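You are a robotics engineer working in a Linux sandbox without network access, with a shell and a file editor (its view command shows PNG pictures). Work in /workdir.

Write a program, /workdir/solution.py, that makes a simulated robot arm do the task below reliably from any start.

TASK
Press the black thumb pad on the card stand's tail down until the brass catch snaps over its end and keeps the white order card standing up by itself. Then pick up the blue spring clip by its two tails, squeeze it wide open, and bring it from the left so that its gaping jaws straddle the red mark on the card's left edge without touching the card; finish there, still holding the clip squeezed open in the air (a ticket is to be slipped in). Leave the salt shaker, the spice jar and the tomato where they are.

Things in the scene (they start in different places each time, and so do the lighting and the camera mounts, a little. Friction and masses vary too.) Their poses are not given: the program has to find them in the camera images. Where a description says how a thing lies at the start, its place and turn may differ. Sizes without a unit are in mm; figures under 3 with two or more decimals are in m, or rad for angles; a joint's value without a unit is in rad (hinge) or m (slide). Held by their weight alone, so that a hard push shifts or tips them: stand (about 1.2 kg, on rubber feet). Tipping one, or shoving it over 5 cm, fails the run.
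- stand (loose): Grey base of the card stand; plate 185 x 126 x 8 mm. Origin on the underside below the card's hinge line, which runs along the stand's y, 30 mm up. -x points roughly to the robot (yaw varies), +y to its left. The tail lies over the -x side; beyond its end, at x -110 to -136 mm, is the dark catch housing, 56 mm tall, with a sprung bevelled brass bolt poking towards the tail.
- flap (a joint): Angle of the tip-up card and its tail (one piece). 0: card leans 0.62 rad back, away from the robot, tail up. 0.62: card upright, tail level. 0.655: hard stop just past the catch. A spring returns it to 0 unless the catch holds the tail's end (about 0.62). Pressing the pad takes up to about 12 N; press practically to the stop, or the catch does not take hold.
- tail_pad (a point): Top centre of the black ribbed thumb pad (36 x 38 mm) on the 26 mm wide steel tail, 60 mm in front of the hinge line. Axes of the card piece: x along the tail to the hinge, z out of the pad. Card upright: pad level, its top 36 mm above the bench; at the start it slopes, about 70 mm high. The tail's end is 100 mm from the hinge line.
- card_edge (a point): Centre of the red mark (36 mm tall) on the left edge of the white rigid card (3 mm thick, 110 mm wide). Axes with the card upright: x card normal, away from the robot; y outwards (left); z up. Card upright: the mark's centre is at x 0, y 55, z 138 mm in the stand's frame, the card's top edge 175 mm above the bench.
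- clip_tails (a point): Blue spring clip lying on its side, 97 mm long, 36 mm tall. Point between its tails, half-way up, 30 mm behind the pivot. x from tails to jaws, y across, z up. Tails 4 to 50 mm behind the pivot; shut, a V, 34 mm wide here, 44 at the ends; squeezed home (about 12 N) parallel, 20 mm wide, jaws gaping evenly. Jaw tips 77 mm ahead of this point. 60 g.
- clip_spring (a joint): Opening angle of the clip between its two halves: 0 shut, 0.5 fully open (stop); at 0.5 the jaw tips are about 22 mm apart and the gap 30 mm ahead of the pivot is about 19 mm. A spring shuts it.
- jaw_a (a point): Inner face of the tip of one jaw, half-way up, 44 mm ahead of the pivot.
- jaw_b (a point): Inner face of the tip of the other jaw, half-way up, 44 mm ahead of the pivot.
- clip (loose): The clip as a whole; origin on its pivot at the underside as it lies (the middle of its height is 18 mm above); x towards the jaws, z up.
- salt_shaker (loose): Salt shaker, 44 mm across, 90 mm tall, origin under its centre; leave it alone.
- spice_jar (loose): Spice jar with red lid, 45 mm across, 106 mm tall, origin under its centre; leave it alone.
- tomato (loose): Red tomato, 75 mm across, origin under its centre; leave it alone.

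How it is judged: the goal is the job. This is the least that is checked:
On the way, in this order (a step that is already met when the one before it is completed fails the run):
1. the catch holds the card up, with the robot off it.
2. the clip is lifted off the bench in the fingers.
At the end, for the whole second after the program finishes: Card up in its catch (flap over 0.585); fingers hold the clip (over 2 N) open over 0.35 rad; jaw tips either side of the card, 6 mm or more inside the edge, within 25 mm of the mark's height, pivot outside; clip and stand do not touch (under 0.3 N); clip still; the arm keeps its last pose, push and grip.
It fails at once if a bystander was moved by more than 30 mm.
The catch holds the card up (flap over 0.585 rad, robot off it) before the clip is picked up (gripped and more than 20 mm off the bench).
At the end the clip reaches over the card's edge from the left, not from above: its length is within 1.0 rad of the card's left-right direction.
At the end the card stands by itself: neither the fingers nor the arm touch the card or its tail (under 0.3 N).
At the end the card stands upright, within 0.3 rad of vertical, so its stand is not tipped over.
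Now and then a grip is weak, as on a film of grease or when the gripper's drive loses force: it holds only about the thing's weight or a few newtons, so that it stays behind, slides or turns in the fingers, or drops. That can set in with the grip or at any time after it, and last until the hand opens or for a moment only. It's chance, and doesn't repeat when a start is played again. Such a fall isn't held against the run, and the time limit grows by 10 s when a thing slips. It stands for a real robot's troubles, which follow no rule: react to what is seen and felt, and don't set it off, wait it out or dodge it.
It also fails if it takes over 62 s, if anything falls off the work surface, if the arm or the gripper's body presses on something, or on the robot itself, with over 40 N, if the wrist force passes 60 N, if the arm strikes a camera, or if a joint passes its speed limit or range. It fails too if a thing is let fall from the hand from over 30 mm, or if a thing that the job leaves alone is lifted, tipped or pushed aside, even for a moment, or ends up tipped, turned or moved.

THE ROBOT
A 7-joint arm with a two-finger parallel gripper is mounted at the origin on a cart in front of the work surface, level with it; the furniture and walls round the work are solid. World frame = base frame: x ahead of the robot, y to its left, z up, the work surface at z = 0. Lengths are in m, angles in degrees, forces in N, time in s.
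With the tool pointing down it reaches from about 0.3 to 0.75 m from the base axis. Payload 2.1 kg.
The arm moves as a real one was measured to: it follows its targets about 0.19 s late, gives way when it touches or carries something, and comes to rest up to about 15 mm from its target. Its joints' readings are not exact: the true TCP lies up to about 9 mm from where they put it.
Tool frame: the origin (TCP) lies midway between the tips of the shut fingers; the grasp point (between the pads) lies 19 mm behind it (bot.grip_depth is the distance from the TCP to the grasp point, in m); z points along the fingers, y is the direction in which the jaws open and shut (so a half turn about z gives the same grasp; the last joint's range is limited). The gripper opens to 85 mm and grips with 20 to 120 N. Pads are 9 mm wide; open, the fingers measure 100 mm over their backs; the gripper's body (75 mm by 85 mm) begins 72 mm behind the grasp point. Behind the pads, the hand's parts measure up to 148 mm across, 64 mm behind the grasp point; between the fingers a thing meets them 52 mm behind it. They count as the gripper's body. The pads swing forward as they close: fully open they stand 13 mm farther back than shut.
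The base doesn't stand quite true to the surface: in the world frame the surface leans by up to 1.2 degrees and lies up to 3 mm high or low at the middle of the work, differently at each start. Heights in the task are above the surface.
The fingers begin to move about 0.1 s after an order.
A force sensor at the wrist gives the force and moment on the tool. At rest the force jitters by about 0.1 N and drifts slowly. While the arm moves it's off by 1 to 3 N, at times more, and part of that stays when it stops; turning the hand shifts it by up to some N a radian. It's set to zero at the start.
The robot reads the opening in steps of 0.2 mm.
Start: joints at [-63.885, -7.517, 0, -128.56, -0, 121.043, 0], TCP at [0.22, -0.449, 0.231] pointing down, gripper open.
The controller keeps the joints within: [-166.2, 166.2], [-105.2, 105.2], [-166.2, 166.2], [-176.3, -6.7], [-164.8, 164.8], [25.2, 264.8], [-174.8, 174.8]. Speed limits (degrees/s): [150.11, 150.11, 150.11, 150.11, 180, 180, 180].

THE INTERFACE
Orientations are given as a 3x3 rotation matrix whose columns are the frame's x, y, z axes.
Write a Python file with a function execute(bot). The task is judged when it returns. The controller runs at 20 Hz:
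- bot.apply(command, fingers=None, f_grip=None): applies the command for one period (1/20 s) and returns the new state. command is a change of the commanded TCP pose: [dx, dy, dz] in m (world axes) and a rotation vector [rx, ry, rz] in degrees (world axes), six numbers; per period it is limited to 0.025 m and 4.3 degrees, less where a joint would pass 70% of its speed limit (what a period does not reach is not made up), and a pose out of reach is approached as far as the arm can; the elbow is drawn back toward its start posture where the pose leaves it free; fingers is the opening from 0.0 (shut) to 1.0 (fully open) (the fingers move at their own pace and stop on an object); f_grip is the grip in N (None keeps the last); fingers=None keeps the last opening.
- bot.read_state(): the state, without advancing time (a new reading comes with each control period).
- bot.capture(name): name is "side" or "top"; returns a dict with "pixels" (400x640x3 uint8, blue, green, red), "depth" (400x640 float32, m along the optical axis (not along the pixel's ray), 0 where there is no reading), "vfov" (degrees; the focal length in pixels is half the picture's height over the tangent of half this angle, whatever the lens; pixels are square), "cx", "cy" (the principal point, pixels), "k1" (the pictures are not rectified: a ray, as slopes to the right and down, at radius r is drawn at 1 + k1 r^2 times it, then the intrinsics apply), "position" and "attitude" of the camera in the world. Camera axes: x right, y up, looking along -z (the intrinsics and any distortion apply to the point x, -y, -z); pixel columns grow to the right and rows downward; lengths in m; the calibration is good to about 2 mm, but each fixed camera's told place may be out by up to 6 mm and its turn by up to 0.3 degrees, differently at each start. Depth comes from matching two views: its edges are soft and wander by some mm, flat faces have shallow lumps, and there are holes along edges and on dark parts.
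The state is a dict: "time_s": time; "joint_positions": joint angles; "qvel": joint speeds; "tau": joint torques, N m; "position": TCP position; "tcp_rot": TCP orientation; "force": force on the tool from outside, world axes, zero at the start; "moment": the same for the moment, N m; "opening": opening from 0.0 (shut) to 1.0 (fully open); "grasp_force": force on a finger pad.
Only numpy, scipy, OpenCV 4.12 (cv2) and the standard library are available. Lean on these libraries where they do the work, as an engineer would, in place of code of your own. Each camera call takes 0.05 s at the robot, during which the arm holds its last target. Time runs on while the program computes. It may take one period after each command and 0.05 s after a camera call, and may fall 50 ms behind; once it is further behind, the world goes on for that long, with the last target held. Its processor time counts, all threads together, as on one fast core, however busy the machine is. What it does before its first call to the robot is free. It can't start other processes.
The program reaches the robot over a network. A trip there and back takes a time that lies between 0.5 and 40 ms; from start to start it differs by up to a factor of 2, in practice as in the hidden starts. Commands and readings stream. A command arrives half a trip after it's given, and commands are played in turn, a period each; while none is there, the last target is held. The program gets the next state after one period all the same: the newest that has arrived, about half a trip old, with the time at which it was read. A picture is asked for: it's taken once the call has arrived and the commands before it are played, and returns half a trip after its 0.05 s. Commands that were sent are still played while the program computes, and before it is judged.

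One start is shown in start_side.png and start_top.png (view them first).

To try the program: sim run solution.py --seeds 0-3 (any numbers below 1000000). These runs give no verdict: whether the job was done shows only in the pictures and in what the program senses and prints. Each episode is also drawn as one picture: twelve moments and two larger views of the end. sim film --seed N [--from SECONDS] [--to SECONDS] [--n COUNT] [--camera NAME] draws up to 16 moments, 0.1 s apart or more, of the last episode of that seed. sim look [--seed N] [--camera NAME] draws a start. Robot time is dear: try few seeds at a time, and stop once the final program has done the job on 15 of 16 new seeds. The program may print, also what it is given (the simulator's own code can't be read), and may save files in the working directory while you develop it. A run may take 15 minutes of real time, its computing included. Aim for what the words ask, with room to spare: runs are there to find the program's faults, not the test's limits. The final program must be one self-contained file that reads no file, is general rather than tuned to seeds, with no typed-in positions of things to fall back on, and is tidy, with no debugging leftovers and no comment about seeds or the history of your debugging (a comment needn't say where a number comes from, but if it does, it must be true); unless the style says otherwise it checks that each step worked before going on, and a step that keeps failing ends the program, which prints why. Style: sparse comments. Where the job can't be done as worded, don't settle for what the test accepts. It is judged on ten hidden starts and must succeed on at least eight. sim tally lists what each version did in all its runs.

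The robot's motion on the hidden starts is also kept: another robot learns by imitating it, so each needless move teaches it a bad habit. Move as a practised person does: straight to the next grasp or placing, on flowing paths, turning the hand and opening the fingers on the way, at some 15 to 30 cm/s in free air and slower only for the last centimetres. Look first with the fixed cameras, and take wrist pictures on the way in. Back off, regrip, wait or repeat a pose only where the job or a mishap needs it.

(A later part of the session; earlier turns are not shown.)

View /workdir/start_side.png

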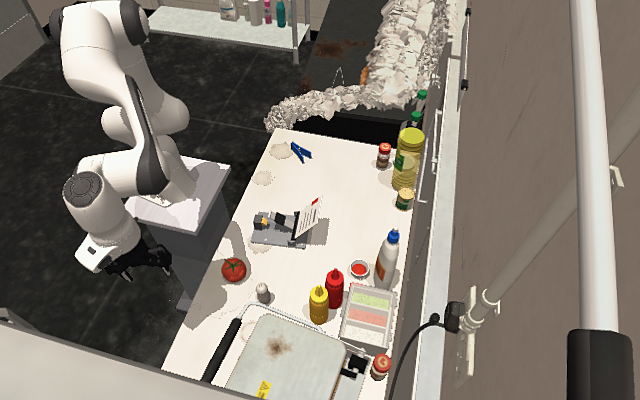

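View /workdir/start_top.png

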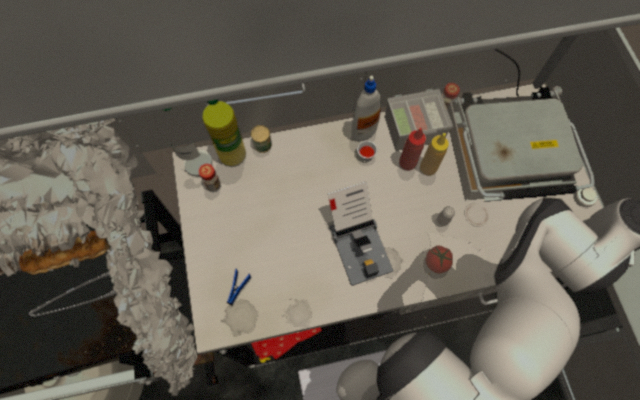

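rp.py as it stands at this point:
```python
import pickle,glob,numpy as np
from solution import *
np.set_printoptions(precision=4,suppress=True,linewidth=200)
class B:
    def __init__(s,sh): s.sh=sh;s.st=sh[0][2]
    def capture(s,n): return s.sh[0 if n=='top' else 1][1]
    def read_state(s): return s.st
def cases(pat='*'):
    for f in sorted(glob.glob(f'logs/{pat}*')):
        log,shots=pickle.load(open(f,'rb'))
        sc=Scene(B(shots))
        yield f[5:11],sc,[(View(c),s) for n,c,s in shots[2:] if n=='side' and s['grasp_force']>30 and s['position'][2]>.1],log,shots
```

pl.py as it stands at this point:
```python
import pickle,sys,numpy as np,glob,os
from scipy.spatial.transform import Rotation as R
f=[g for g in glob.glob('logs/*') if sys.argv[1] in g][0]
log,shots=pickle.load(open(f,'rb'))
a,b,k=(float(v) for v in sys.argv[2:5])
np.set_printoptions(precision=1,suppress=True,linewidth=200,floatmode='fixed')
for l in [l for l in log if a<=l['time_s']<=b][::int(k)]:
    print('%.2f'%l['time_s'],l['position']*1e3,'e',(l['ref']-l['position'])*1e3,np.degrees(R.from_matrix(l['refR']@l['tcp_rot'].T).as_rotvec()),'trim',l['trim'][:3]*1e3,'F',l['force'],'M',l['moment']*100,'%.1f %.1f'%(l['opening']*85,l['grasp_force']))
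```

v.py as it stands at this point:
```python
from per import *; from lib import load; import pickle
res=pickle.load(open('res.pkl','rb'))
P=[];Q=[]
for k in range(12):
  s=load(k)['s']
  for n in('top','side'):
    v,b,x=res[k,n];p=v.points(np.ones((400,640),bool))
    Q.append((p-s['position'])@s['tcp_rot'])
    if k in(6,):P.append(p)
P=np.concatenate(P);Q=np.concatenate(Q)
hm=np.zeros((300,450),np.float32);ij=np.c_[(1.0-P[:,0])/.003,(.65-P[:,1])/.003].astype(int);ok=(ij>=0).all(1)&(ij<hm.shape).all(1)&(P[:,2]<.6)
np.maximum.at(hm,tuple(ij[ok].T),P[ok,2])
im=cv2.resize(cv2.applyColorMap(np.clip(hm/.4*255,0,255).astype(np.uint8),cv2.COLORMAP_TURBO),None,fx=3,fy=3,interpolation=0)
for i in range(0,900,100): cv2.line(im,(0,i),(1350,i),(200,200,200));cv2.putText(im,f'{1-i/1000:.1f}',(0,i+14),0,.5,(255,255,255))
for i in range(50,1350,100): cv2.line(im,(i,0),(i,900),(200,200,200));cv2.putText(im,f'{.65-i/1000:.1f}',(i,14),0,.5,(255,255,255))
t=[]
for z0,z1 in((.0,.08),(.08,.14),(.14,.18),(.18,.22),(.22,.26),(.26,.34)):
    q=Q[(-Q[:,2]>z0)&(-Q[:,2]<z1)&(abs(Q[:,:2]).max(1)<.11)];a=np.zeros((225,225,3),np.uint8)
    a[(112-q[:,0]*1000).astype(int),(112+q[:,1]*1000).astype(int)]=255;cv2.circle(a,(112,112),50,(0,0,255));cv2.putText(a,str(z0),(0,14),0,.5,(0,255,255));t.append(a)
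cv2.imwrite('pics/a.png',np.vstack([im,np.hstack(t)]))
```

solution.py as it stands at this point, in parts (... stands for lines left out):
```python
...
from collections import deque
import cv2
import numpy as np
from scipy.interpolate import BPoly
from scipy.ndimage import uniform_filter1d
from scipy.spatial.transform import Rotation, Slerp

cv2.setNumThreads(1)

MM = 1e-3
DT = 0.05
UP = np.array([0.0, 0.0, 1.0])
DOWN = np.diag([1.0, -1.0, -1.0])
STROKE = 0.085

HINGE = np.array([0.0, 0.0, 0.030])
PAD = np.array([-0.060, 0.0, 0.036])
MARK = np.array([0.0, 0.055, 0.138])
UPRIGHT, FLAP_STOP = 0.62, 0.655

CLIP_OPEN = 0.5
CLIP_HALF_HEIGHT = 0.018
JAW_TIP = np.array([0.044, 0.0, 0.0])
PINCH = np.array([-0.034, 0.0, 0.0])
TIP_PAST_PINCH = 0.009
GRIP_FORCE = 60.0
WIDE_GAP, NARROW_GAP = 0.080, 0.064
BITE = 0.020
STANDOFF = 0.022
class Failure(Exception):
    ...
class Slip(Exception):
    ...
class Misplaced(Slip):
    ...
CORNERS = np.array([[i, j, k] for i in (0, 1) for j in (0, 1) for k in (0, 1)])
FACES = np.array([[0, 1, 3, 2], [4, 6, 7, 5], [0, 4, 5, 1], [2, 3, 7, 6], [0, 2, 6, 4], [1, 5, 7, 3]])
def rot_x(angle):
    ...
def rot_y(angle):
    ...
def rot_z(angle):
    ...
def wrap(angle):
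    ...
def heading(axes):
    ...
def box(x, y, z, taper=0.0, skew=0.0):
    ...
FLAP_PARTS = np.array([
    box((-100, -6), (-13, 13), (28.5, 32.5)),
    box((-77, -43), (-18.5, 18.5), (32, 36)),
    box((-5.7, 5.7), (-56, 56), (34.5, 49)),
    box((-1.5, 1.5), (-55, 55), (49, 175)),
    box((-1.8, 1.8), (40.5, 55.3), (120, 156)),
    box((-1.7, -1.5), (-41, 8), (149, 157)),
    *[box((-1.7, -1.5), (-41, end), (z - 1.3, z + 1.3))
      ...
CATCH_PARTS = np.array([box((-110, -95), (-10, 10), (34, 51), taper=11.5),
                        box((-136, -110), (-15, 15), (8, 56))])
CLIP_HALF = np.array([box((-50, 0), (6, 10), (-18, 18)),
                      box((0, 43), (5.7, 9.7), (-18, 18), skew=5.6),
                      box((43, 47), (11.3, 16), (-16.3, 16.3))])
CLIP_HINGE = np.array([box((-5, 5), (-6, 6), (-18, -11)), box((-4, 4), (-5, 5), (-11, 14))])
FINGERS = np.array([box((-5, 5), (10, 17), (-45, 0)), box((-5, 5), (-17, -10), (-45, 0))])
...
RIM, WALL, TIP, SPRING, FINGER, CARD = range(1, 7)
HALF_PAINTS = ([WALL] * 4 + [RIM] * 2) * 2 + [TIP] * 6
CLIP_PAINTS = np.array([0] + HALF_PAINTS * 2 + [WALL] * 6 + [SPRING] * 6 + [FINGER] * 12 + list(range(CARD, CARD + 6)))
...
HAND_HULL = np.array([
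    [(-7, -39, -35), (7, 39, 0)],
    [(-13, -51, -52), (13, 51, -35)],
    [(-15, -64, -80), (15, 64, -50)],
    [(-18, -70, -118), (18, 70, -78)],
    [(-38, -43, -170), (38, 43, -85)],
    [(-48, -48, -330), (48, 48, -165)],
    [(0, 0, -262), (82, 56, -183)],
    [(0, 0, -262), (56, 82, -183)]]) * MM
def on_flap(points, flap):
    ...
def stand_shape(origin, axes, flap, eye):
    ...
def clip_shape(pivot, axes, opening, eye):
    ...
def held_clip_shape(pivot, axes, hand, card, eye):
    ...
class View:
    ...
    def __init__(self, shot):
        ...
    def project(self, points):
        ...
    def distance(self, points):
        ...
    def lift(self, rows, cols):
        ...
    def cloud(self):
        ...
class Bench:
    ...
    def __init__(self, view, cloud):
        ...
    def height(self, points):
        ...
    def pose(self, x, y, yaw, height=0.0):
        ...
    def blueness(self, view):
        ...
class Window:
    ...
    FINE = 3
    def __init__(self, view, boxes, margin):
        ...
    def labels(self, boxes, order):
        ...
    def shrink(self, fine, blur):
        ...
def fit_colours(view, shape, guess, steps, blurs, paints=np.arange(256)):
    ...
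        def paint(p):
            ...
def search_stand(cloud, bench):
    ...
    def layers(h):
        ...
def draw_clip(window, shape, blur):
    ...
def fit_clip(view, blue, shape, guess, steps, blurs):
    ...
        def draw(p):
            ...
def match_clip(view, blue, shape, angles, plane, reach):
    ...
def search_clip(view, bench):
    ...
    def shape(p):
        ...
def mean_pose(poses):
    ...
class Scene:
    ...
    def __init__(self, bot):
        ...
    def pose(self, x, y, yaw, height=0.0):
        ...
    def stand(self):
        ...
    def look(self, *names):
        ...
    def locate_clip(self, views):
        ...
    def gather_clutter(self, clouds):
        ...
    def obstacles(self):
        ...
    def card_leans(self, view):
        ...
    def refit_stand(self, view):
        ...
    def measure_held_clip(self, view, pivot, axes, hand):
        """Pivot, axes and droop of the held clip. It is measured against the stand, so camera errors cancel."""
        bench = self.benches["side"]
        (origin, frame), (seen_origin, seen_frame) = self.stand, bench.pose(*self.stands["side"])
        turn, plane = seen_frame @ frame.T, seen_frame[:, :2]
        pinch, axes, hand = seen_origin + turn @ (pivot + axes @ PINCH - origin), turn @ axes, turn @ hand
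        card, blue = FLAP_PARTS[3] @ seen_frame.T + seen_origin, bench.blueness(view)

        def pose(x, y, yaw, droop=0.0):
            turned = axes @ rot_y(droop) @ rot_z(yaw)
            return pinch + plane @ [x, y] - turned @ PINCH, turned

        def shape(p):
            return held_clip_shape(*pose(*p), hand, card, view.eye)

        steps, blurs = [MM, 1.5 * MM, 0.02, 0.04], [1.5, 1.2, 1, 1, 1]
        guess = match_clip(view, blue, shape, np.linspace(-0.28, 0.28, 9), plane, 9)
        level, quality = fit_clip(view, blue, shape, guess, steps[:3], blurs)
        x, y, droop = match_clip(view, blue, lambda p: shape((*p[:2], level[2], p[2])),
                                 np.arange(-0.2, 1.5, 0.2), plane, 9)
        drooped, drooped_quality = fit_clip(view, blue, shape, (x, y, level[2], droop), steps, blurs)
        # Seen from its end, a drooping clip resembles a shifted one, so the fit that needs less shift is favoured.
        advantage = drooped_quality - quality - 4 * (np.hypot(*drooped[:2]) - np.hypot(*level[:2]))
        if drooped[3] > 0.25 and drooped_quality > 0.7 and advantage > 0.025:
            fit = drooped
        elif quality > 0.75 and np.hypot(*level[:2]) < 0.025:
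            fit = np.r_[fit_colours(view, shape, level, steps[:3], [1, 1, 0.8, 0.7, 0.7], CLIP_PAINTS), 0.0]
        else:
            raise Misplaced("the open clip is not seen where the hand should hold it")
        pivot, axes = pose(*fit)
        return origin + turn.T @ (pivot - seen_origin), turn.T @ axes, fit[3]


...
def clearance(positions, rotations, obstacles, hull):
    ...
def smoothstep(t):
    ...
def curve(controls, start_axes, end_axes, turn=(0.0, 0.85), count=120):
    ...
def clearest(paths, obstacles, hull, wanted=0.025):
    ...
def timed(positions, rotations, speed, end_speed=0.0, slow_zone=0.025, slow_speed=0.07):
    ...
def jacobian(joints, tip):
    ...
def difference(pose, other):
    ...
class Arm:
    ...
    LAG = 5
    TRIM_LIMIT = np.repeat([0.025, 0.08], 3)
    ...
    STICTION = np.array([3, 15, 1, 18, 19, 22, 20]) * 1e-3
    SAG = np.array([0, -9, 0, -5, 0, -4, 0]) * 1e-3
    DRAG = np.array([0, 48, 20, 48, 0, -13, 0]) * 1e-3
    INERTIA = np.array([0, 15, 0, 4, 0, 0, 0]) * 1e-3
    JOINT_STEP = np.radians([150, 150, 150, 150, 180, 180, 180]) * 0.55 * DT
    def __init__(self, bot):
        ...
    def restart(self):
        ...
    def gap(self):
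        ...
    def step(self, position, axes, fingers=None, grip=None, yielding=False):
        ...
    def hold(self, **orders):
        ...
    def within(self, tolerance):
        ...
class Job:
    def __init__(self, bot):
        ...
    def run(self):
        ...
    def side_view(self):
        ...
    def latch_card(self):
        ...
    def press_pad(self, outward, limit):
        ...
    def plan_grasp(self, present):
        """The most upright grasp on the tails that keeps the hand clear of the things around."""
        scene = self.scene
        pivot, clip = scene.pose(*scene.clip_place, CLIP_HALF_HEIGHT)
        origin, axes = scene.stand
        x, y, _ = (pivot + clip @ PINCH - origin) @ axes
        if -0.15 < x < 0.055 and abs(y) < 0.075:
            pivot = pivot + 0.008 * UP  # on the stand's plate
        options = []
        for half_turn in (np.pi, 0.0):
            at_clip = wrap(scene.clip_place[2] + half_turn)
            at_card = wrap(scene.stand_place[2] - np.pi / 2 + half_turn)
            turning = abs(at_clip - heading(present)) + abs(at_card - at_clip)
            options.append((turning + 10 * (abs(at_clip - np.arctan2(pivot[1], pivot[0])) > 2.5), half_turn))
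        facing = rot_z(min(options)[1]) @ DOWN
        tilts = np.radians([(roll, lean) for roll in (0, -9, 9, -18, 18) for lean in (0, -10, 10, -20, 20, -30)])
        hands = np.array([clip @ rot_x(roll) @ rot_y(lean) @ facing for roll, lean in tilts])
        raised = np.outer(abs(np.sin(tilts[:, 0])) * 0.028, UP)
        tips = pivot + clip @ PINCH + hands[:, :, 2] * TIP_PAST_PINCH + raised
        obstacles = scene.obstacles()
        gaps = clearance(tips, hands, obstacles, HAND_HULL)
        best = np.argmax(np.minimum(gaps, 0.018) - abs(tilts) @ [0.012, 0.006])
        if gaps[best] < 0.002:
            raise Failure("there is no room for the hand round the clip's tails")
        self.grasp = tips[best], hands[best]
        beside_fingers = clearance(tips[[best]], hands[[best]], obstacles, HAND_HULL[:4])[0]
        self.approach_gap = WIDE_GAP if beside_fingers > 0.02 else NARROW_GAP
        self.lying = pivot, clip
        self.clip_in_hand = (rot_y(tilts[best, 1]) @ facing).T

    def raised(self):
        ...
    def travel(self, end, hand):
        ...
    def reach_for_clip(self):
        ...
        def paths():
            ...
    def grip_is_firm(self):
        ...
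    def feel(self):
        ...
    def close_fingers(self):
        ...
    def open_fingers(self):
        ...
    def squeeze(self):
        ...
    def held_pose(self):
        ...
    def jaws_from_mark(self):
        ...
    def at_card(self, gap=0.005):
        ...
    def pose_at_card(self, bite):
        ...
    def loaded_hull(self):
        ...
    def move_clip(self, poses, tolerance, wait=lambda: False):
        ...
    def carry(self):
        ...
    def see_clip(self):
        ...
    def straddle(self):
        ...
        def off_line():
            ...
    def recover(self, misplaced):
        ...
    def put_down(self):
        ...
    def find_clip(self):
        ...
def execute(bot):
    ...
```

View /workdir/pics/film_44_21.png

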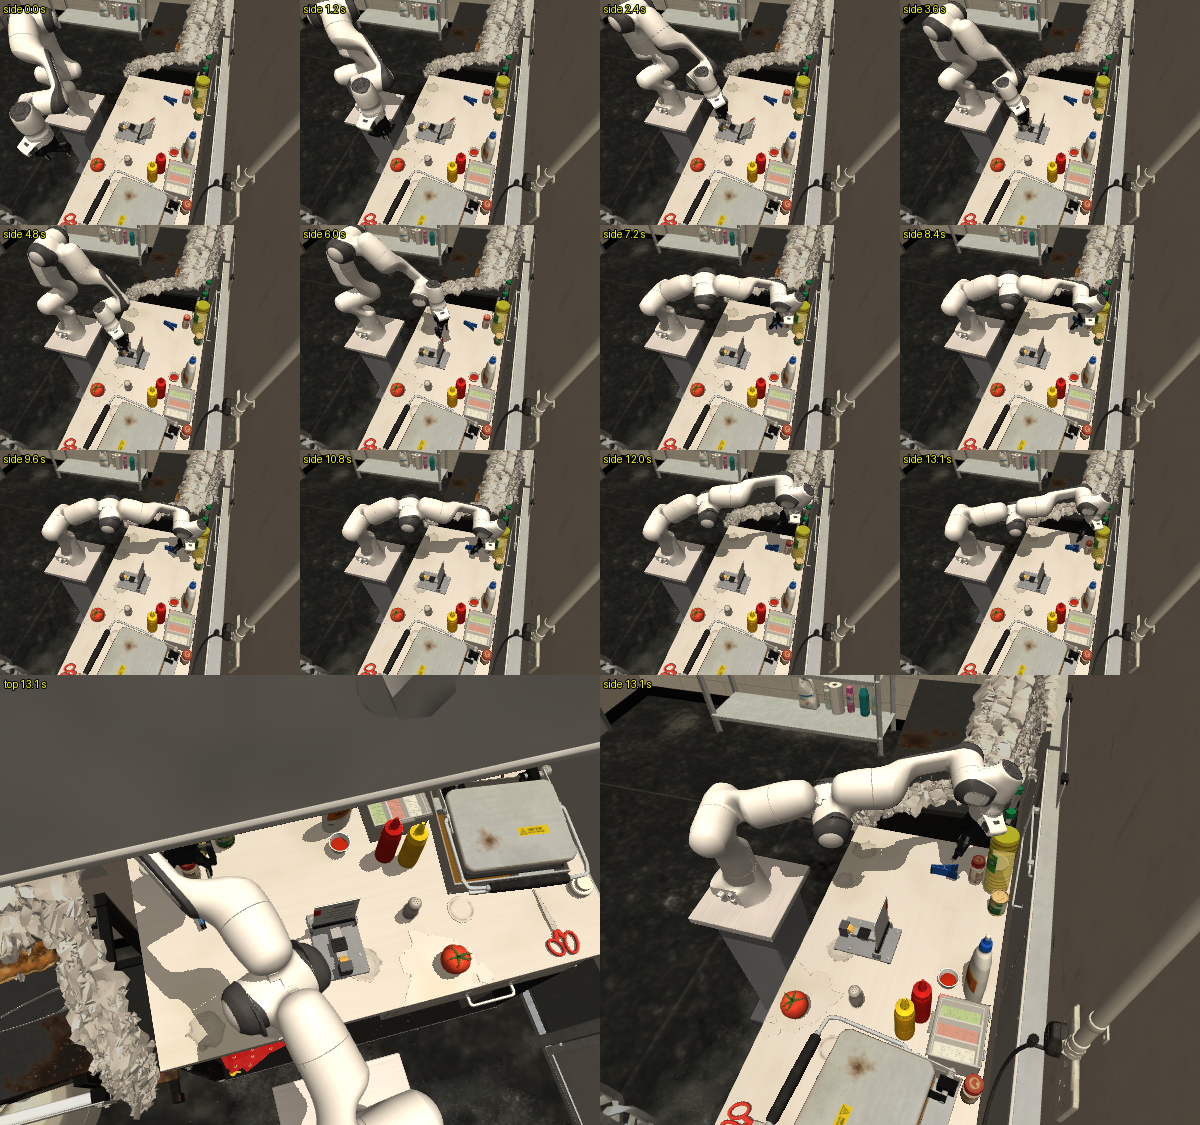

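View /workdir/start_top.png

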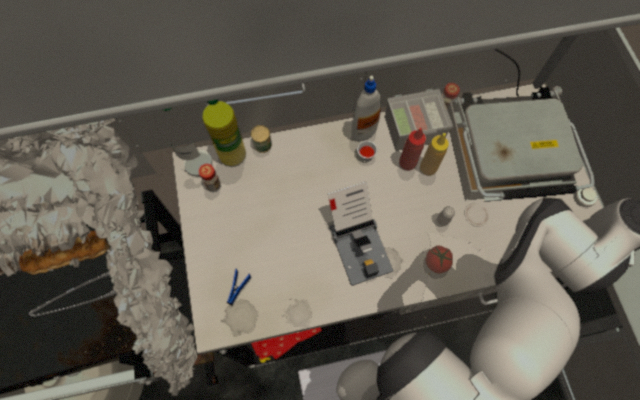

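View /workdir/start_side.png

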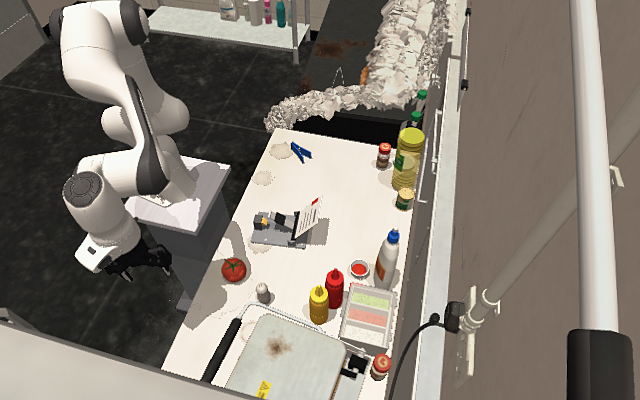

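```bash
cd /workdir && ls -t logs | head -3; ls; cat > t7.py <<'E'
from rp import *
import solution as S
def fk(q):
    links = [(0, 0.333, 0), (0, 0, -1), (0, 0.316, 1), (0.0825, 0, 1), (-0.0825, 0.384, -1), (0, 0, 1), (0.088, 0, 1)]
    axes, place, P = np.eye(3), np.zeros(3), []
    for (offset, length, twist), angle in zip(links, np.radians(q)):
        axes = axes @ rot_x(twist * np.pi / 2)
        place = place + axes @ [offset, 0, 0] + axes[:, 2] * length
        axes = axes @ rot_z(angle);P.append(place)
    return P
for key,sc,held,log,shots in cases():
    j=Job.__new__(Job);j.scene=sc;j.plan_grasp(DOWN)
    st=[np.linalg.norm(fk(l['joint_positions'])[4]-[0,0,.333]) for l in log]
    l=log[0]
    print(key,sc.clip_place,'handz',j.grasp[1][:,2].round(2),'gap %.3f'%clearance(j.grasp[0][None],j.grasp[1][None],sc.obstacles(),HAND_HULL)[0],'stretch %.3f'%max(st),'q4 %.0f'%max(l['joint_positions'][3] for l in log),'L %.3f'%np.linalg.norm(fk(l['joint_positions'])[6]-l['position']))
E
python3 t7.py
```

```text
0.0530_0.1358.pkl
0.0552_0.1076.pkl
0.0377_0.1139.pkl
cal.py
cap.py
cc.py
cc2.py
data
dev.py
ed.py
fault.txt
ident.py
ident2.py
ident3.py
lib.py
logs
per.py
pics
pl.py
res.pkl
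rp.py
sh.py
sh2.py
sh3.py
solution.py
start_side.png
start_top.png
sur.py
t1.py
t2.py
t3.py
t4.py
t5.py
t6.py
v.py
v_before_final.py
vh.py
0.0377 [0.5555 0.2373 3.0113] handz [ 0.02  0.01 -1.  ] gap 0.048 stretch 0.542 q4 -109 L 0.298
0.0523 [0.5944 0.2777 2.9383] handz [ 0.01 -0.01 -1.  ] gap 0.027 stretch 0.595 q4 -95 L 0.298
0.0530 [ 0.4401  0.1595 -2.7516] handz [ 0.01 -0.01 -1.  ] gap 0.050 stretch 0.466 q4 -127 L 0.298
0.0552 [0.5591 0.2988 3.139 ] handz [ 0.01  0.01 -1.  ] gap 0.081 stretch 0.578 q4 -100 L 0.298
0.0561 [0.4929 0.2404 2.8192] handz [ 0.01 -0.01 -1.  ] gap 0.110 stretch 0.496 q4 -120 L 0.298
0.0638 [0.4646 0.3207 2.6098] handz [ 0.02  0.   -1.  ] gap 0.076 stretch 0.561 q4 -105 L 0.298
0.0641 [0.5361 0.1773 3.0658] handz [-0.01 -0.14 -0.99] gap 0.024 stretch 0.552 q4 -107 L 0.298
0.0658 [0.4044 0.1817 2.4689] handz [-0.    0.02 -1.  ] gap 1.000 stretch 0.497 q4 -120 L 0.298
0.0669 [ 0.4356  0.1889 -2.5563] handz [-0.   -0.01 -1.  ] gap 0.113 stretch 0.547 q4 -108 L 0.298
0.0703 [0.5733 0.1966 2.2565] handz [ 0.    0.02 -1.  ] gap 0.031 stretch 0.536 q4 -111 L 0.298
0.0735 [0.4701 0.2246 2.9761] handz [-0.01 -0.   -1.  ] gap 0.107 stretch 0.556 q4 -106 L 0.298
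0.0778 [ 0.4907  0.3008 -2.9142] handz [ 0.01  0.02 -1.  ] gap 0.073 stretch 0.519 q4 -115 L 0.298
0.0795 [ 0.549   0.251  -2.5967] handz [ 0.01 -0.02 -1.  ] gap 0.046 stretch 0.550 q4 -107 L 0.298
0.0802 [0.5503 0.2299 3.0177] handz [ 0.    0.01 -1.  ] gap 0.058 stretch 0.546 q4 -109 L 0.298
0.0809 [ 0.6321  0.2093 -2.941 ] handz [ 0.16  0.03 -0.99] gap 0.032 stretch 0.593 q4 -96 L 0.298
0.0894 [ 0.4922  0.3417 -3.1101] handz [-0.    0.01 -1.  ] gap 0.040 stretch 0.544 q4 -109 L 0.298
0.0923 [0.625  0.2899 2.7093] handz [ 0.12  0.28 -0.95] gap 0.007 stretch 0.586 q4 -98 L 0.298
0.0963 [ 0.4671  0.1845 -2.744 ] handz [-0.02  0.01 -1.  ] gap 0.114 stretch 0.572 q4 -102 L 0.298
0.1045 [0.3987 0.3192 2.83  ] handz [-0.01  0.   -1.  ] gap 0.065 stretch 0.612 q4 -91 L 0.298
0.1063 [0.5123 0.2522 3.0804] handz [-0.02 -0.   -1.  ] gap 0.108 stretch 0.562 q4 -104 L 0.298
0.1105 [0.5011 0.2077 2.7585] handz [-0.02  0.   -1.  ] gap 0.034 stretch 0.585 q4 -98 L 0.298
```

```bash
cd /workdir && cat > ed.py <<'E'
s=open('solution.py').read()
def rep(a,b):
    global s
    assert s.count(a)==1,a
    s=s.replace(a,b)
rep('''        gaps = clearance(tips, hands, obstacles, HAND_HULL)
        best''','''        in_reach = np.linalg.norm(tips - hands[:, :, 2] * 0.4 - SHOULDER, axis=1) < 0.79
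        gaps = np.where(in_reach, clearance(tips, hands, obstacles, HAND_HULL), -1.0)
        best''')
rep('"there is no room for the hand round the clip\'s tails"','"the hand cannot get at the clip\'s tails"')
rep('STROKE = 0.085\n','STROKE = 0.085\nSHOULDER = np.array([0.0, 0.0, 0.333])\n')
open('solution.py','w').write(s)
E
python3 ed.py; python3 t7.py | awk '{print $1,$(NF-9),$(NF-8),$(NF-6)}' | tr '\n' ';'; sim run dev.py --seeds 14
```

```text
0.0377 -1. ] 0.048;0.0523 -1. ] 0.027;0.0530 -1. ] 0.050;0.0552 -1. ] 0.081;0.0561 -1. ] 0.110;0.0638 -1. ] 0.076;0.0641 -0.14 -0.99] 0.024;0.0658 -1. ] 1.000;0.0669 -1. ] 0.113;0.0703 -1. ] 0.031;0.0735 -1. ] 0.107;0.0778 -1. ] 0.073;0.0795 -1. ] 0.046;0.0802 -1. ] 0.058;0.0809 0.03 -0.99] 0.032;0.0894 -1. ] 0.040;0.0923 0.28 -0.95] 0.007;0.0963 -1. ] 0.114;0.1045 -1. ] 0.065;0.1063 -1. ] 0.108;0.1105 -1. ] 0.034;seed 14: ran (19.47 s, 0.5 s of it while the program computed)
  peaks (forces smoothed over 0.04 s; joint_speed as a share of its limit): {'wrist_N': 35.59, 'joint_speed': 0.55}
  printed:
      fit [-4.000e-03 -2.000e-03  3.531e+00] 0.98
      fit [-6.000e-03 -1.000e-03  3.532e+00] 0.97
      fit [-0.002 -0.02   0.124] 0.81
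      fit [-0.003 -0.007  0.131  0.321] 0.91
    at 10.9 s: the clip has turned in the fingers by 18 degrees
      fit [-0.    -0.016  4.89 ] 0.89
      fit [ 2.000e-03 -1.900e-02  4.893e+00] 0.89
      fit [-0.006 -0.004  0.186] 0.88
      fit [-0.005 -0.005  0.174 -0.048] 0.88
    miss [ 8.2 25.7 -1.7]
      fit [ 0.001 -0.008 -0.01 ] 0.92
      fit [ 0.001 -0.009 -0.002 -0.048] 0.92
    miss [  0.9 -21.2  -1. ]
    done: the card is latched and the open clip straddles the mark
    worst across 0.4
    log 0.0530_0.1358
seed 14 drawn, picture: /workdir/pics/film_45_14.png
1 run
```

```bash
cd /workdir && sim film --seed 14 --from 8 --to 19.4 --n 16; sim tally
```

```text
picture: /workdir/pics/part_2_14.png
version 1, cap.py: 12 runs, on seeds 0-11; peak wrist force 0 N, highest fall 0 mm, largest shift of a thing to be left alone 2 mm
version 2, dev.py: 15 runs, on seeds 0-7; peak wrist force 55 N, highest fall 0 mm, largest shift of a thing to be left alone 2 mm
version 3, dev.py: 16 runs, on seeds 8-20; peak wrist force 50 N, highest fall 77 mm, largest shift of a thing to be left alone 2 mm
version 4, dev.py: 2 runs, on seeds 14,21; peak wrist force 41 N, highest fall 3 mm, largest shift of a thing to be left alone 16 mm
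The program as it stands hasn't run.
```

View /workdir/pics/part_2_14.png

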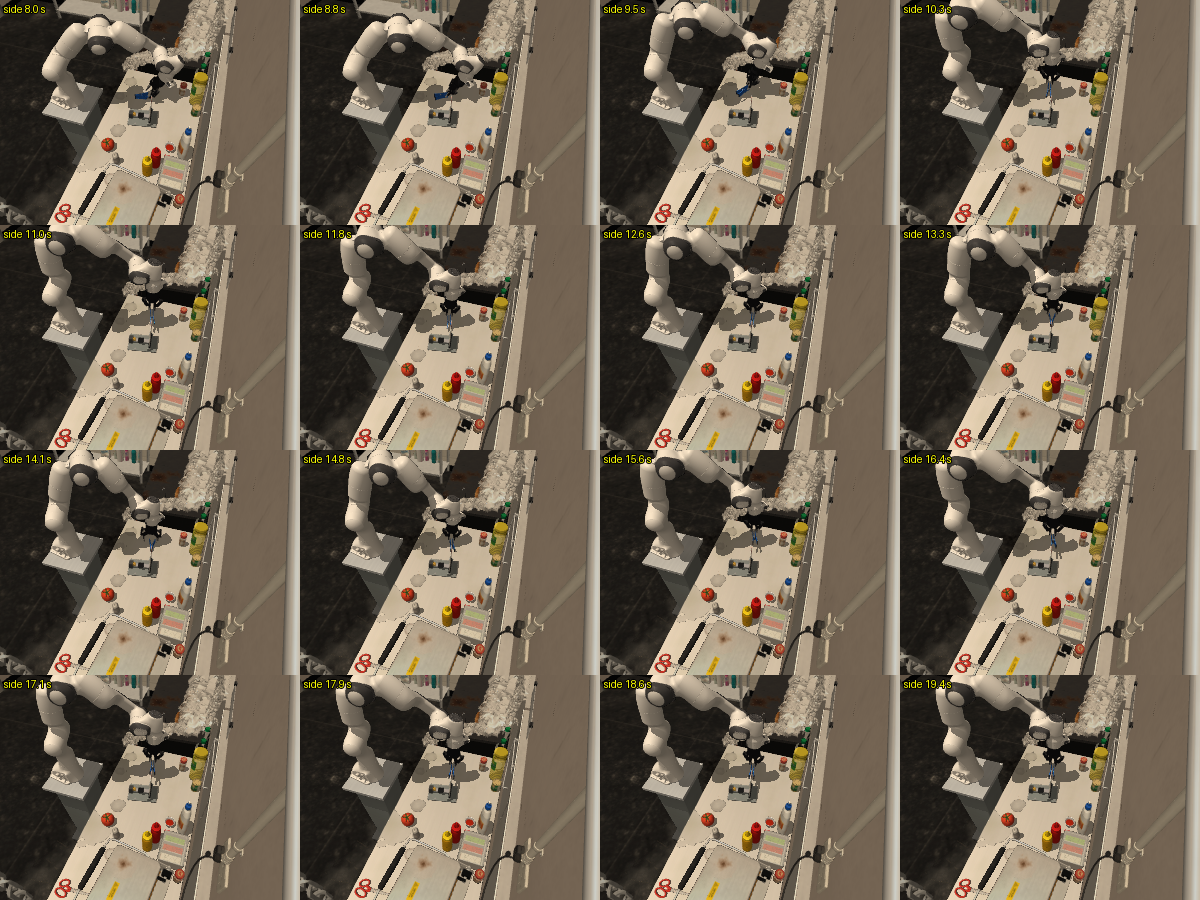

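```bash
cd /workdir && : > fault.txt && cat > t8.py <<'E'
from rp import *; import solution as S
fc=S.fit_clip;O=[]
def f2(*a):
    o=fc(*a);O.append(o);return o
S.fit_clip=f2
for key,sc,held,log,shots in cases():
    sc.refit_stand(View(shots[2][1]))
    for v,s in held[:4]:
        sc.refit_stand(v);hand=s['tcp_rot']
        pin=s['position']-hand[:,2]*.009; pin[2]=sc.pose(pin[0],pin[1],0,.138)[0][2];A=hand@DOWN.T@rot_z(np.pi)
        if (A[:,0]@sc.stand[1][:,1])>0: A=A@rot_z(np.pi)
        try: sc.measure_held_clip(v,pin-A@PINCH,A,hand);r=''
        except Slip as e: r='SLIP'
        (l,q),(d,dq)=O[-2:]
        print(key,'%.1f'%s['time_s'],'q %.2f dq %.2f droop %.2f shift %.0f %.0f adv %.3f'%(q,dq,d[3],np.hypot(*l[:2])*1e3,np.hypot(*d[:2])*1e3,dq-q-4*(np.hypot(*d[:2])-np.hypot(*l[:2]))),r)
E
python3 t8.py; python3 pl.py 0.0530 3.4 8.4 2
```

```text
0.0377 9.9 q 0.92 dq 0.93 droop -0.09 shift 14 8 adv 0.030 
0.0377 11.7 q 0.96 dq 0.97 droop -0.09 shift 13 10 adv 0.019 
0.0530 10.9 q 0.78 dq 0.91 droop 0.33 shift 15 8 adv 0.155 
0.0530 16.4 q 0.88 dq 0.88 droop -0.04 shift 7 9 adv -0.010 
0.0530 18.1 q 0.92 dq 0.92 droop -0.07 shift 7 10 adv -0.011 
0.0552 10.0 q 0.90 dq 0.91 droop -0.09 shift 6 2 adv 0.026 
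0.0552 11.7 q 0.94 dq 0.95 droop -0.10 shift 8 4 adv 0.027 
0.0561 9.6 q 0.91 dq 0.91 droop -0.03 shift 13 12 adv -0.002 
0.0561 12.2 q 0.92 dq 0.92 droop -0.05 shift 14 12 adv 0.008 
0.0638 10.9 q 0.89 dq 0.89 droop -0.02 shift 4 4 adv 0.002 
0.0638 12.5 q 0.85 dq 0.86 droop -0.19 shift 4 16 adv -0.037 
0.0641 9.6 q 0.91 dq 0.94 droop -0.09 shift 14 11 adv 0.049 
0.0641 11.4 q 0.94 dq 0.95 droop -0.13 shift 14 9 adv 0.036 
0.0658 9.9 q 0.93 dq 0.94 droop -0.11 shift 10 6 adv 0.030 
0.0658 11.3 q 0.92 dq 0.95 droop -0.13 shift 10 6 adv 0.038 
0.0669 9.5 q 0.90 dq 0.91 droop -0.07 shift 7 10 adv 0.005 
0.0669 11.0 q 0.89 dq 0.93 droop -0.12 shift 4 9 adv 0.021 
0.0703 10.9 q 0.93 dq 0.93 droop 0.02 shift 15 15 adv -0.002 
0.0703 13.7 q 0.93 dq 0.93 droop -0.03 shift 13 11 adv 0.004 
0.0735 13.6 q 0.88 dq 0.90 droop -0.07 shift 4 6 adv 0.014 
0.0735 15.1 q 0.87 dq 0.87 droop -0.03 shift 5 5 adv -0.001 
0.0778 9.6 q 0.81 dq 0.86 droop -0.20 shift 9 8 adv 0.053 
0.0778 11.4 q 0.82 dq 0.86 droop -0.15 shift 9 5 adv 0.052 
0.0795 10.3 q 0.91 dq 0.91 droop 0.01 shift 6 6 adv -0.003 
0.0795 11.8 q 0.91 dq 0.93 droop -0.11 shift 5 10 adv -0.005 
0.0802 9.4 q 0.89 dq 0.89 droop -0.15 shift 10 11 adv 0.004 
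0.0802 10.9 q 0.89 dq 0.90 droop -0.12 shift 10 8 adv 0.017 
0.0809 14.7 q 0.81 dq 0.82 droop -0.08 shift 4 9 adv -0.003 
0.0809 16.7 q 0.88 dq 0.87 droop 0.03 shift 4 4 adv -0.004 
0.0809 22.8 q 0.88 dq 0.91 droop -0.12 shift 9 14 adv 0.004 
0.0809 24.3 q 0.87 dq 0.89 droop -0.11 shift 6 12 adv -0.008 
0.0894 11.5 q 0.89 dq 0.90 droop -0.06 shift 19 18 adv 0.009 
0.0894 13.4 q 0.91 dq 0.93 droop -0.13 shift 11 4 adv 0.042 
0.0923 10.2 q 0.87 dq 0.87 droop -0.16 shift 10 2 adv 0.033 
0.0923 11.8 q 0.89 dq 0.90 droop -0.12 shift 13 8 adv 0.028 
0.0963 14.1 q 0.89 dq 0.90 droop -0.00 shift 8 8 adv 0.005 
0.0963 15.9 q 0.91 dq 0.91 droop 0.03 shift 8 7 adv 0.007 
0.0963 16.7 q 0.92 dq 0.93 droop 0.04 shift 8 8 adv 0.006 
0.1045 15.9 q 0.79 dq 0.90 droop -0.37 shift 9 18 adv 0.069 
0.1045 17.6 q 0.74 dq 0.88 droop -0.35 shift 5 19 adv 0.077 SLIP
0.1063 9.7 q 0.94 dq 0.94 droop 0.03 shift 11 11 adv -0.000 
0.1063 11.3 q 0.87 dq 0.89 droop -0.07 shift 10 7 adv 0.026 
0.1105 10.9 q 0.91 dq 0.91 droop -0.09 shift 22 15 adv 0.028 
0.1105 12.8 q 0.87 dq 0.88 droop -0.17 shift 18 7 adv 0.058 
3.44 [500.2  -2.8  73.7] e [ 0.4  0.4 -6.5] [-0.1 -1.0  0.1] trim [ 3.1 -1.9  2.4] F [0.7 0.6 3.9] M [ 2.4 41.8  1.2] -0.0 1.3
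3.54 [497.7  -3.4  68.7] e [-2.1  0.1 -8.5] [-0.2 -0.9  0.3] trim [ 3.4 -1.8  2.6] F [1.2 0.9 2.4] M [29.1 15.1  5.2] -0.0 1.4
3.64 [494.8  -4.0  64.2] e [ -3.0  -0.1 -11.1] [-0.2 -0.5  0.5] trim [ 4.0 -1.6  3.0] F [3.4 1.9 1.3] M [ 26.0 -56.0  -0.2] -0.0 1.4
3.74 [492.1  -4.7  58.0] e [ -3.0  -0.0 -11.9] [-0.3 -0.3  0.5] trim [ 4.0 -1.6  3.0] F [4.7 1.7 2.1] M [ 53.3 -63.5   9.2] -0.0 1.5
3.84 [489.9  -5.0  51.0] e [ -2.6  -0.0 -11.9] [-0.3 -0.2  0.5] trim [ 4.0 -1.6  3.0] F [4.3 1.6 2.5] M [ 28.3 -66.8   3.6] -0.0 1.7
3.94 [489.2  -5.2  46.8] e [ -2.9  -0.1 -13.7] [-0.2  0.2  0.5] trim [ 4.0 -1.6  3.0] F [-1.5  1.9 14.6] M [48.7  2.2 11.4] -0.0 7.4
4.04 [489.2  -5.2  46.5] e [ -3.9  -0.3 -18.2] [-0.0  0.8  0.5] trim [ 4.0 -1.6  3.0] F [-2.5  1.1 14.6] M [42.3 36.1 12.3] -0.0 6.9
4.14 [489.4  -5.3  46.7] e [ -7.0  -0.9 -23.4] [0.1 1.1 0.4] trim [ 4.0 -1.6  3.0] F [-5.2  1.3 13.7] M [ 49.8 102.0  16.7] -0.0 6.4
4.24 [489.0  -5.3  46.3] e [ -9.3  -1.4 -27.6] [0.2 1.5 0.3] trim [ 4.0 -1.6  3.0] F [-4.1  2.6 19.7] M [91.4 11.8 26.4] -0.0 9.4
4.34 [488.7  -5.2  45.5] e [-11.4  -1.9 -30.9] [0.4 2.0 0.3] trim [ 4.0 -1.6  3.0] F [-2.7  3.1 20.9] M [ 92.7 -34.2  24.8] -0.0 10.1
4.44 [488.4  -5.3  44.5] e [-13.5  -2.3 -33.9] [0.6 2.5 0.3] trim [ 4.0 -1.6  3.0] F [-3.1  3.7 22.2] M [109.0 -44.2  31.6] -0.0 11.1
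4.54 [487.6  -5.3  42.1] e [-14.9  -2.8 -35.5] [0.7 2.8 0.3] trim [ 4.0 -1.6  3.0] F [6.8 3.0 7.4] M [  81.3 -190.0   17.5] -0.0 3.3
4.64 [485.0  -6.3  33.3] e [ -6.1  -0.5 -15.8] [0.6 2.5 0.6] trim [ 4.0 -1.6  3.0] F [-11.6   7.8  39.0] M [267.5  33.2  89.1] -0.0 21.4
4.74 [485.7  -6.2  36.3] e [ -6.7  -0.7 -18.8] [0.7 2.7 0.4] trim [ 4.0 -1.6  3.0] F [-3.9  3.1  4.4] M [ 68.5 143.3  26.5] -0.0 2.0
4.84 [486.4  -6.4  38.2] e [-0.8  0.3  3.5] [ 0.0  0.0 -0.1] trim [ 4.0 -1.6  2.8] F [-0.0  2.4  4.4] M [62.9 46.6 18.4] -0.0 2.1
4.94 [487.4  -6.6  40.1] e [-1.8  0.4 10.7] [ 0.0  0.2 -0.1] trim [ 3.9 -1.6  2.6] F [ 0.3  0.7 -1.5] M [ 1.5 70.2 -1.3] -0.0 0.0
5.04 [490.6  -9.0  47.1] e [-5.4  2.9 20.5] [0.1 0.8 0.2] trim [ 3.7 -1.6  2.3] F [ 1.1  0.4 -1.3] M [-3.4 56.4 -2.0] 0.0 0.0
5.14 [493.7 -11.5  58.9] e [-9.1  5.8 32.2] [0.2 1.3 0.5] trim [ 3.5 -1.4  2.2] F [ 1.8 -0.2 -1.5] M [-3.9 63.2 -3.7] 0.0 0.0
5.24 [498.8 -13.1  80.6] e [-14.8   9.0  37.6] [0.3 2.1 0.8] trim [ 3.4 -1.3  2.0] F [ 1.6 -1.2 -0.8] M [-3.4 61.4 -3.4] 0.0 0.0
5.34 [502.9 -13.4 109.3] e [-18.9  12.7  36.1] [0.4 3.5 0.6] trim [ 3.2 -1.2  1.8] F [ 1.3 -0.5 -0.8] M [-4.8 56.9 -4.7] 13.4 0.0
5.44 [503.1 -10.5 138.5] e [-17.9  15.9  32.0] [0.1 5.9 0.5] trim [ 3.0 -1.1  1.7] F [-2.0 -3.0 -0.6] M [-7.4 69.4 -3.8] 28.3 0.0
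5.54 [505.5  -3.0 169.0] e [-17.5  17.3  23.6] [-0.4  8.9  0.5] trim [ 2.9 -1.1  1.5] F [ 0.9 -0.8 -0.1] M [-5.4 63.8 -3.4] 43.2 0.0
5.64 [510.2   7.7 200.0] e [-17.7  18.7  11.1] [-1.0 11.4  0.5] trim [ 2.7 -1.1  1.3] F [ 1.3 -0.6  0.0] M [-4.0 55.2 -5.1] 58.1 0.0
5.74 [512.9  20.5 225.9] e [-14.2  20.7  -0.7] [-1.5 13.0  0.5] trim [ 2.4 -1.1  1.1] F [0.3 0.7 1.4] M [-4.0 42.4 -4.2] 73.0 0.0
5.84 [511.5  34.5 243.2] e [-5.4 23.7 -8.5] [-1.8 13.2  0.7] trim [ 2.2 -1.3  0.8] F [-0.3 -1.1  1.4] M [-1.8 38.9 -4.7] 80.1 0.0
5.94 [511.3  49.9 253.2] e [  3.0  26.3 -13.6] [-2.1 13.0  0.7] trim [ 1.9 -1.4  0.5] F [-2.7  0.4  1.1] M [-0.3 30.4 -1.9] 80.1 0.0
6.04 [514.5  67.1 258.5] e [  8.1  27.7 -18.0] [-2.5 12.8  0.7] trim [ 1.7 -1.6  0.3] F [ 0.4 -1.0  1.1] M [ 4.6 14.2 -0.2] 80.1 0.0
6.14 [518.2  84.6 258.3] e [ 12.5  29.1 -20.8] [-3.1 12.0  0.7] trim [ 1.5 -1.8  0.0] F [ 0.4 -0.2  0.3] M [ 8.6 -4.3 -0.8] 80.1 0.0
6.24 [518.6 101.3 249.6] e [ 19.6  31.2 -18.8] [-3.4 10.4  0.6] trim [ 1.5 -2.0 -0.3] F [2.1 0.9 0.8] M [ 10.8 -20.4  -0.8] 80.1 0.0
6.34 [515.4 117.0 233.1] e [ 29.2  33.8 -13.3] [-3.4  7.9  0.4] trim [ 1.6 -2.1 -0.4] F [-1.7  0.5  0.3] M [ 16.4 -33.4  -1.3] 80.1 0.0
6.44 [508.8 131.0 210.3] e [40.1 37.0 -6.4] [-2.8  4.5  0.1] trim [ 1.8 -2.1 -0.2] F [1.6 0.3 3.2] M [ 20.1 -46.1  -1.8] 80.1 0.0
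6.54 [500.6 143.8 182.1] e [49.0 38.3  0.5] [-1.5  0.3 -0.4] trim [ 2.0 -2.1 -0.0] F [ 1.4  0.3 -0.2] M [ 28.6 -58.1  -0.1] 80.1 0.0
6.64 [499.2 157.5 153.7] e [46.1 33.5  3.6] [ 0.2 -3.2 -1.0] trim [ 2.2 -2.0  0.2] F [ 0.1  0.5 -4.3] M [ 39.9 -62.8  -2.4] 80.1 0.0
6.74 [518.0 174.3 137.4] e [18.7 19.9 -6.1] [ 0.9 -2.4 -0.6] trim [ 2.4 -1.8  0.3] F [ 2.8  2.5 -2.9] M [  51.4 -102.6   -0.8] 80.1 0.0
6.84 [530.9 185.8 138.4] e [ -5.3   7.2 -31.5] [ 0.7 -0.4 -0.3] trim [ 2.6 -1.7  0.5] F [ 1.6  0.9 -0.7] M [ 34.4 -77.2   3.4] 80.1 0.0
6.94 [530.6 192.5 136.7] e [-16.2  -2.6 -51.1] [ 0.4  0.4 -0.4] trim [ 2.7 -1.7  0.6] F [0.3 0.6 2.4] M [ 33.0 -58.4  -2.1] 80.1 0.0
7.04 [522.0 194.7 119.8] e [-17.9  -8.6 -52.0] [ 0.2  0.1 -0.4] trim [ 2.8 -1.7  0.5] F [0.5 1.5 1.6] M [ 35.1 -56.7  -2.0] 80.1 0.0
7.14 [510.2 192.0  92.5] e [-14.9  -9.4 -39.3] [ 0.2 -0.6 -0.3] trim [ 2.9 -1.7  0.2] F [ 1.8  1.4 -0.3] M [ 37.9 -66.3  -1.2] 80.1 0.0
7.24 [498.5 185.8  65.8] e [-10.4  -6.2 -24.3] [ 0.5 -1.2 -0.1] trim [ 3.0 -1.7  0.1] F [-0.3  0.5 -1.4] M [ 39.4 -67.0  -1.3] 80.1 0.0
7.34 [491.0 178.3  45.3] e [ -8.4  -1.1 -12.7] [ 0.8 -1.2  0.1] trim [ 3.2 -1.7  0.3] F [-1.1  0.8  0.1] M [ 33.4 -69.3   1.3] 80.1 0.0
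7.44 [487.4 172.3  31.5] e [-9.1  3.1 -5.8] [ 1.1 -0.9  0.3] trim [ 3.4 -1.4  0.8] F [-0.2 -0.4 -1.1] M [ 32.4 -66.3   3.8] 80.1 0.0
7.54 [485.4 169.0  23.8] e [-11.2   4.7  -4.6] [ 1.1 -0.4  0.5] trim [ 3.4 -0.8  1.5] F [ 0.2 -0.3 -0.3] M [ 30.9 -68.3   2.3] 80.1 0.0
7.64 [483.4 168.1  20.0] e [-12.7   3.9  -6.6] [1.0 0.1 0.7] trim [ 3.1 -0.2  2.1] F [-0.1  0.9  0.4] M [ 30.1 -65.0   3.2] 80.1 0.0
7.74 [480.1 168.2  17.4] e [-11.7   3.0  -7.5] [1.0 0.4 0.8] trim [2.6 0.5 2.6] F [ 0.2  0.0 -0.1] M [ 33.0 -62.1   1.1] 80.1 0.0
7.84 [476.4 168.5  14.5] e [-9.2  2.1 -6.8] [0.9 0.6 0.7] trim [1.9 1.1 2.7] F [-0.4  0.6 -0.1] M [ 31.8 -60.3   0.9] 80.1 0.0
7.94 [473.1 169.5  11.7] e [-6.3  0.9 -4.3] [0.6 0.5 0.6] trim [1.1 1.5 2.5] F [0.4 0.3 0.2] M [ 31.6 -63.6  -0.7] 80.1 0.0
8.04 [470.3 170.5   9.0] e [-3.5 -0.0 -1.7] [0.2 0.3 0.4] trim [0.4 1.7 2.2] F [0.5 0.5 0.1] M [ 31.9 -62.0  -0.2] 80.1 0.0
8.19 [467.3 170.6   7.0] e [-0.4 -0.1  0.3] [-0.2 -0.1  0.1] trim [0.1 1.7 2.2] F [ 0.4  0.2 -0.3] M [ 32.4 -61.5  -1.1] 80.1 0.0
8.29 [467.5 169.6   6.8] e [-0.6  0.9  0.5] [-0.0 -0.1  0.1] trim [0.1 1.7 2.2] F [-0.1 -0.2 -0.0] M [ 32.3 -63.6   1.0] 66.7 0.0
8.39 [468.2 168.6   7.5] e [-1.3  1.8 -0.2] [0.2 0.0 0.2] trim [-0.1  1.9  2.3] F [-0.2 -0.4 -0.2] M [ 28.0 -65.9   2.6] 51.8 0.0
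```

```bash
cd /workdir && cat > ed.py <<'E'
s=open('solution.py').read()
def rep(a,b):
    global s
    assert s.count(a)==1,a
    s=s.replace(a,b)
rep('drooped[3] > 0.25 and','drooped[3] > 0.15 and')
rep('elif quality > 0.75 and np.hypot(*level[:2]) < 0.025','elif max(quality, drooped_quality) > 0.75 and np.hypot(*level[:2]) < 0.03')
open('solution.py','w').write(s)
E
python3 ed.py; cat > t9.py <<'E'
import pickle,glob,os,sys,numpy as np,cv2
import matplotlib; matplotlib.use('Agg'); import matplotlib.pyplot as P
fs=sorted(glob.glob('logs/*'),key=os.path.getmtime)[-int(sys.argv[1]):]
fig,ax=P.subplots(len(fs),3,figsize=(18,4*len(fs)),squeeze=False)
for a,f in zip(ax,fs):
    log,_=pickle.load(open(f,'rb'));t=np.array([l['time_s'] for l in log]);p=np.array([l['position'] for l in log]);r=np.array([l['ref'] for l in log])
    a[0].plot(t,p);a[0].plot(t+.22,r,'k:');a[0].set_title(f);a[1].plot(t[5:],(p[5:]-(r[:-5]+r[1:-4])/2)*1e3);a[1].grid();a[2].plot(t[1:],np.linalg.norm(np.diff(p,axis=0),axis=1)/np.diff(t));a[2].grid()
P.tight_layout();P.savefig('pics/a.png',dpi=80)
E
sim run dev.py --seeds 21-22; python3 t9.py 2
```

```text
seed 21: ran (14.47 s, 0.46 s of it while the program computed)
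  peaks (forces smoothed over 0.04 s; joint_speed as a share of its limit): {'wrist_N': 34.41, 'joint_speed': 0.68}
  printed:
      fit [-3.000e-03 -1.000e-03  2.771e+00] 0.98
      fit [-0.005  0.003  2.75 ] 0.96
      fit [-0.01   0.012  0.134] 0.91
      fit [-0.009  0.011  0.121 -0.028] 0.91
    miss [ 0.7 36.6  0.1]
      fit [ 0.002 -0.003 -0.005] 0.9
      fit [ 0.003 -0.009 -0.002 -0.106] 0.93
    miss [  1.8 -18.   -0.7]
    done: the card is latched and the open clip straddles the mark
    worst across 0.4
    log 0.1120_0.1317
seed 22: ran (14.12 s, 0.46 s of it while the program computed)
  peaks (forces smoothed over 0.04 s; joint_speed as a share of its limit): {'wrist_N': 25.44, 'joint_speed': 0.43}
  printed:
      fit [-8.000e-03 -3.000e-03  3.552e+00] 0.94
      fit [-0.005 -0.011  3.552] 0.96
      fit [-0.007  0.008  0.117] 0.88
      fit [-0.007  0.009  0.119  0.019] 0.87
    miss [ 4.7 35.  -0.5]
      fit [ 0.001 -0.004 -0.018] 0.9
      fit [ 0.001 -0.009 -0.003 -0.087] 0.92
    miss [ -3.2 -14.2   0.2]
    done: the card is latched and the open clip straddles the mark
    worst across 1.4
    log 0.1022_0.1304
seed 21 drawn, picture: /workdir/pics/film_47_21.png
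seed 22 drawn, picture: /workdir/pics/film_47_22.png
2 run
Traceback (most recent call last):
  File "/workdir/t9.py", line 2, in <module>
    import matplotlib; matplotlib.use('Agg'); import matplotlib.pyplot as P
    ^^^^^^^^^^^^^^^^^
ModuleNotFoundError: No module named 'matplotlib'
```

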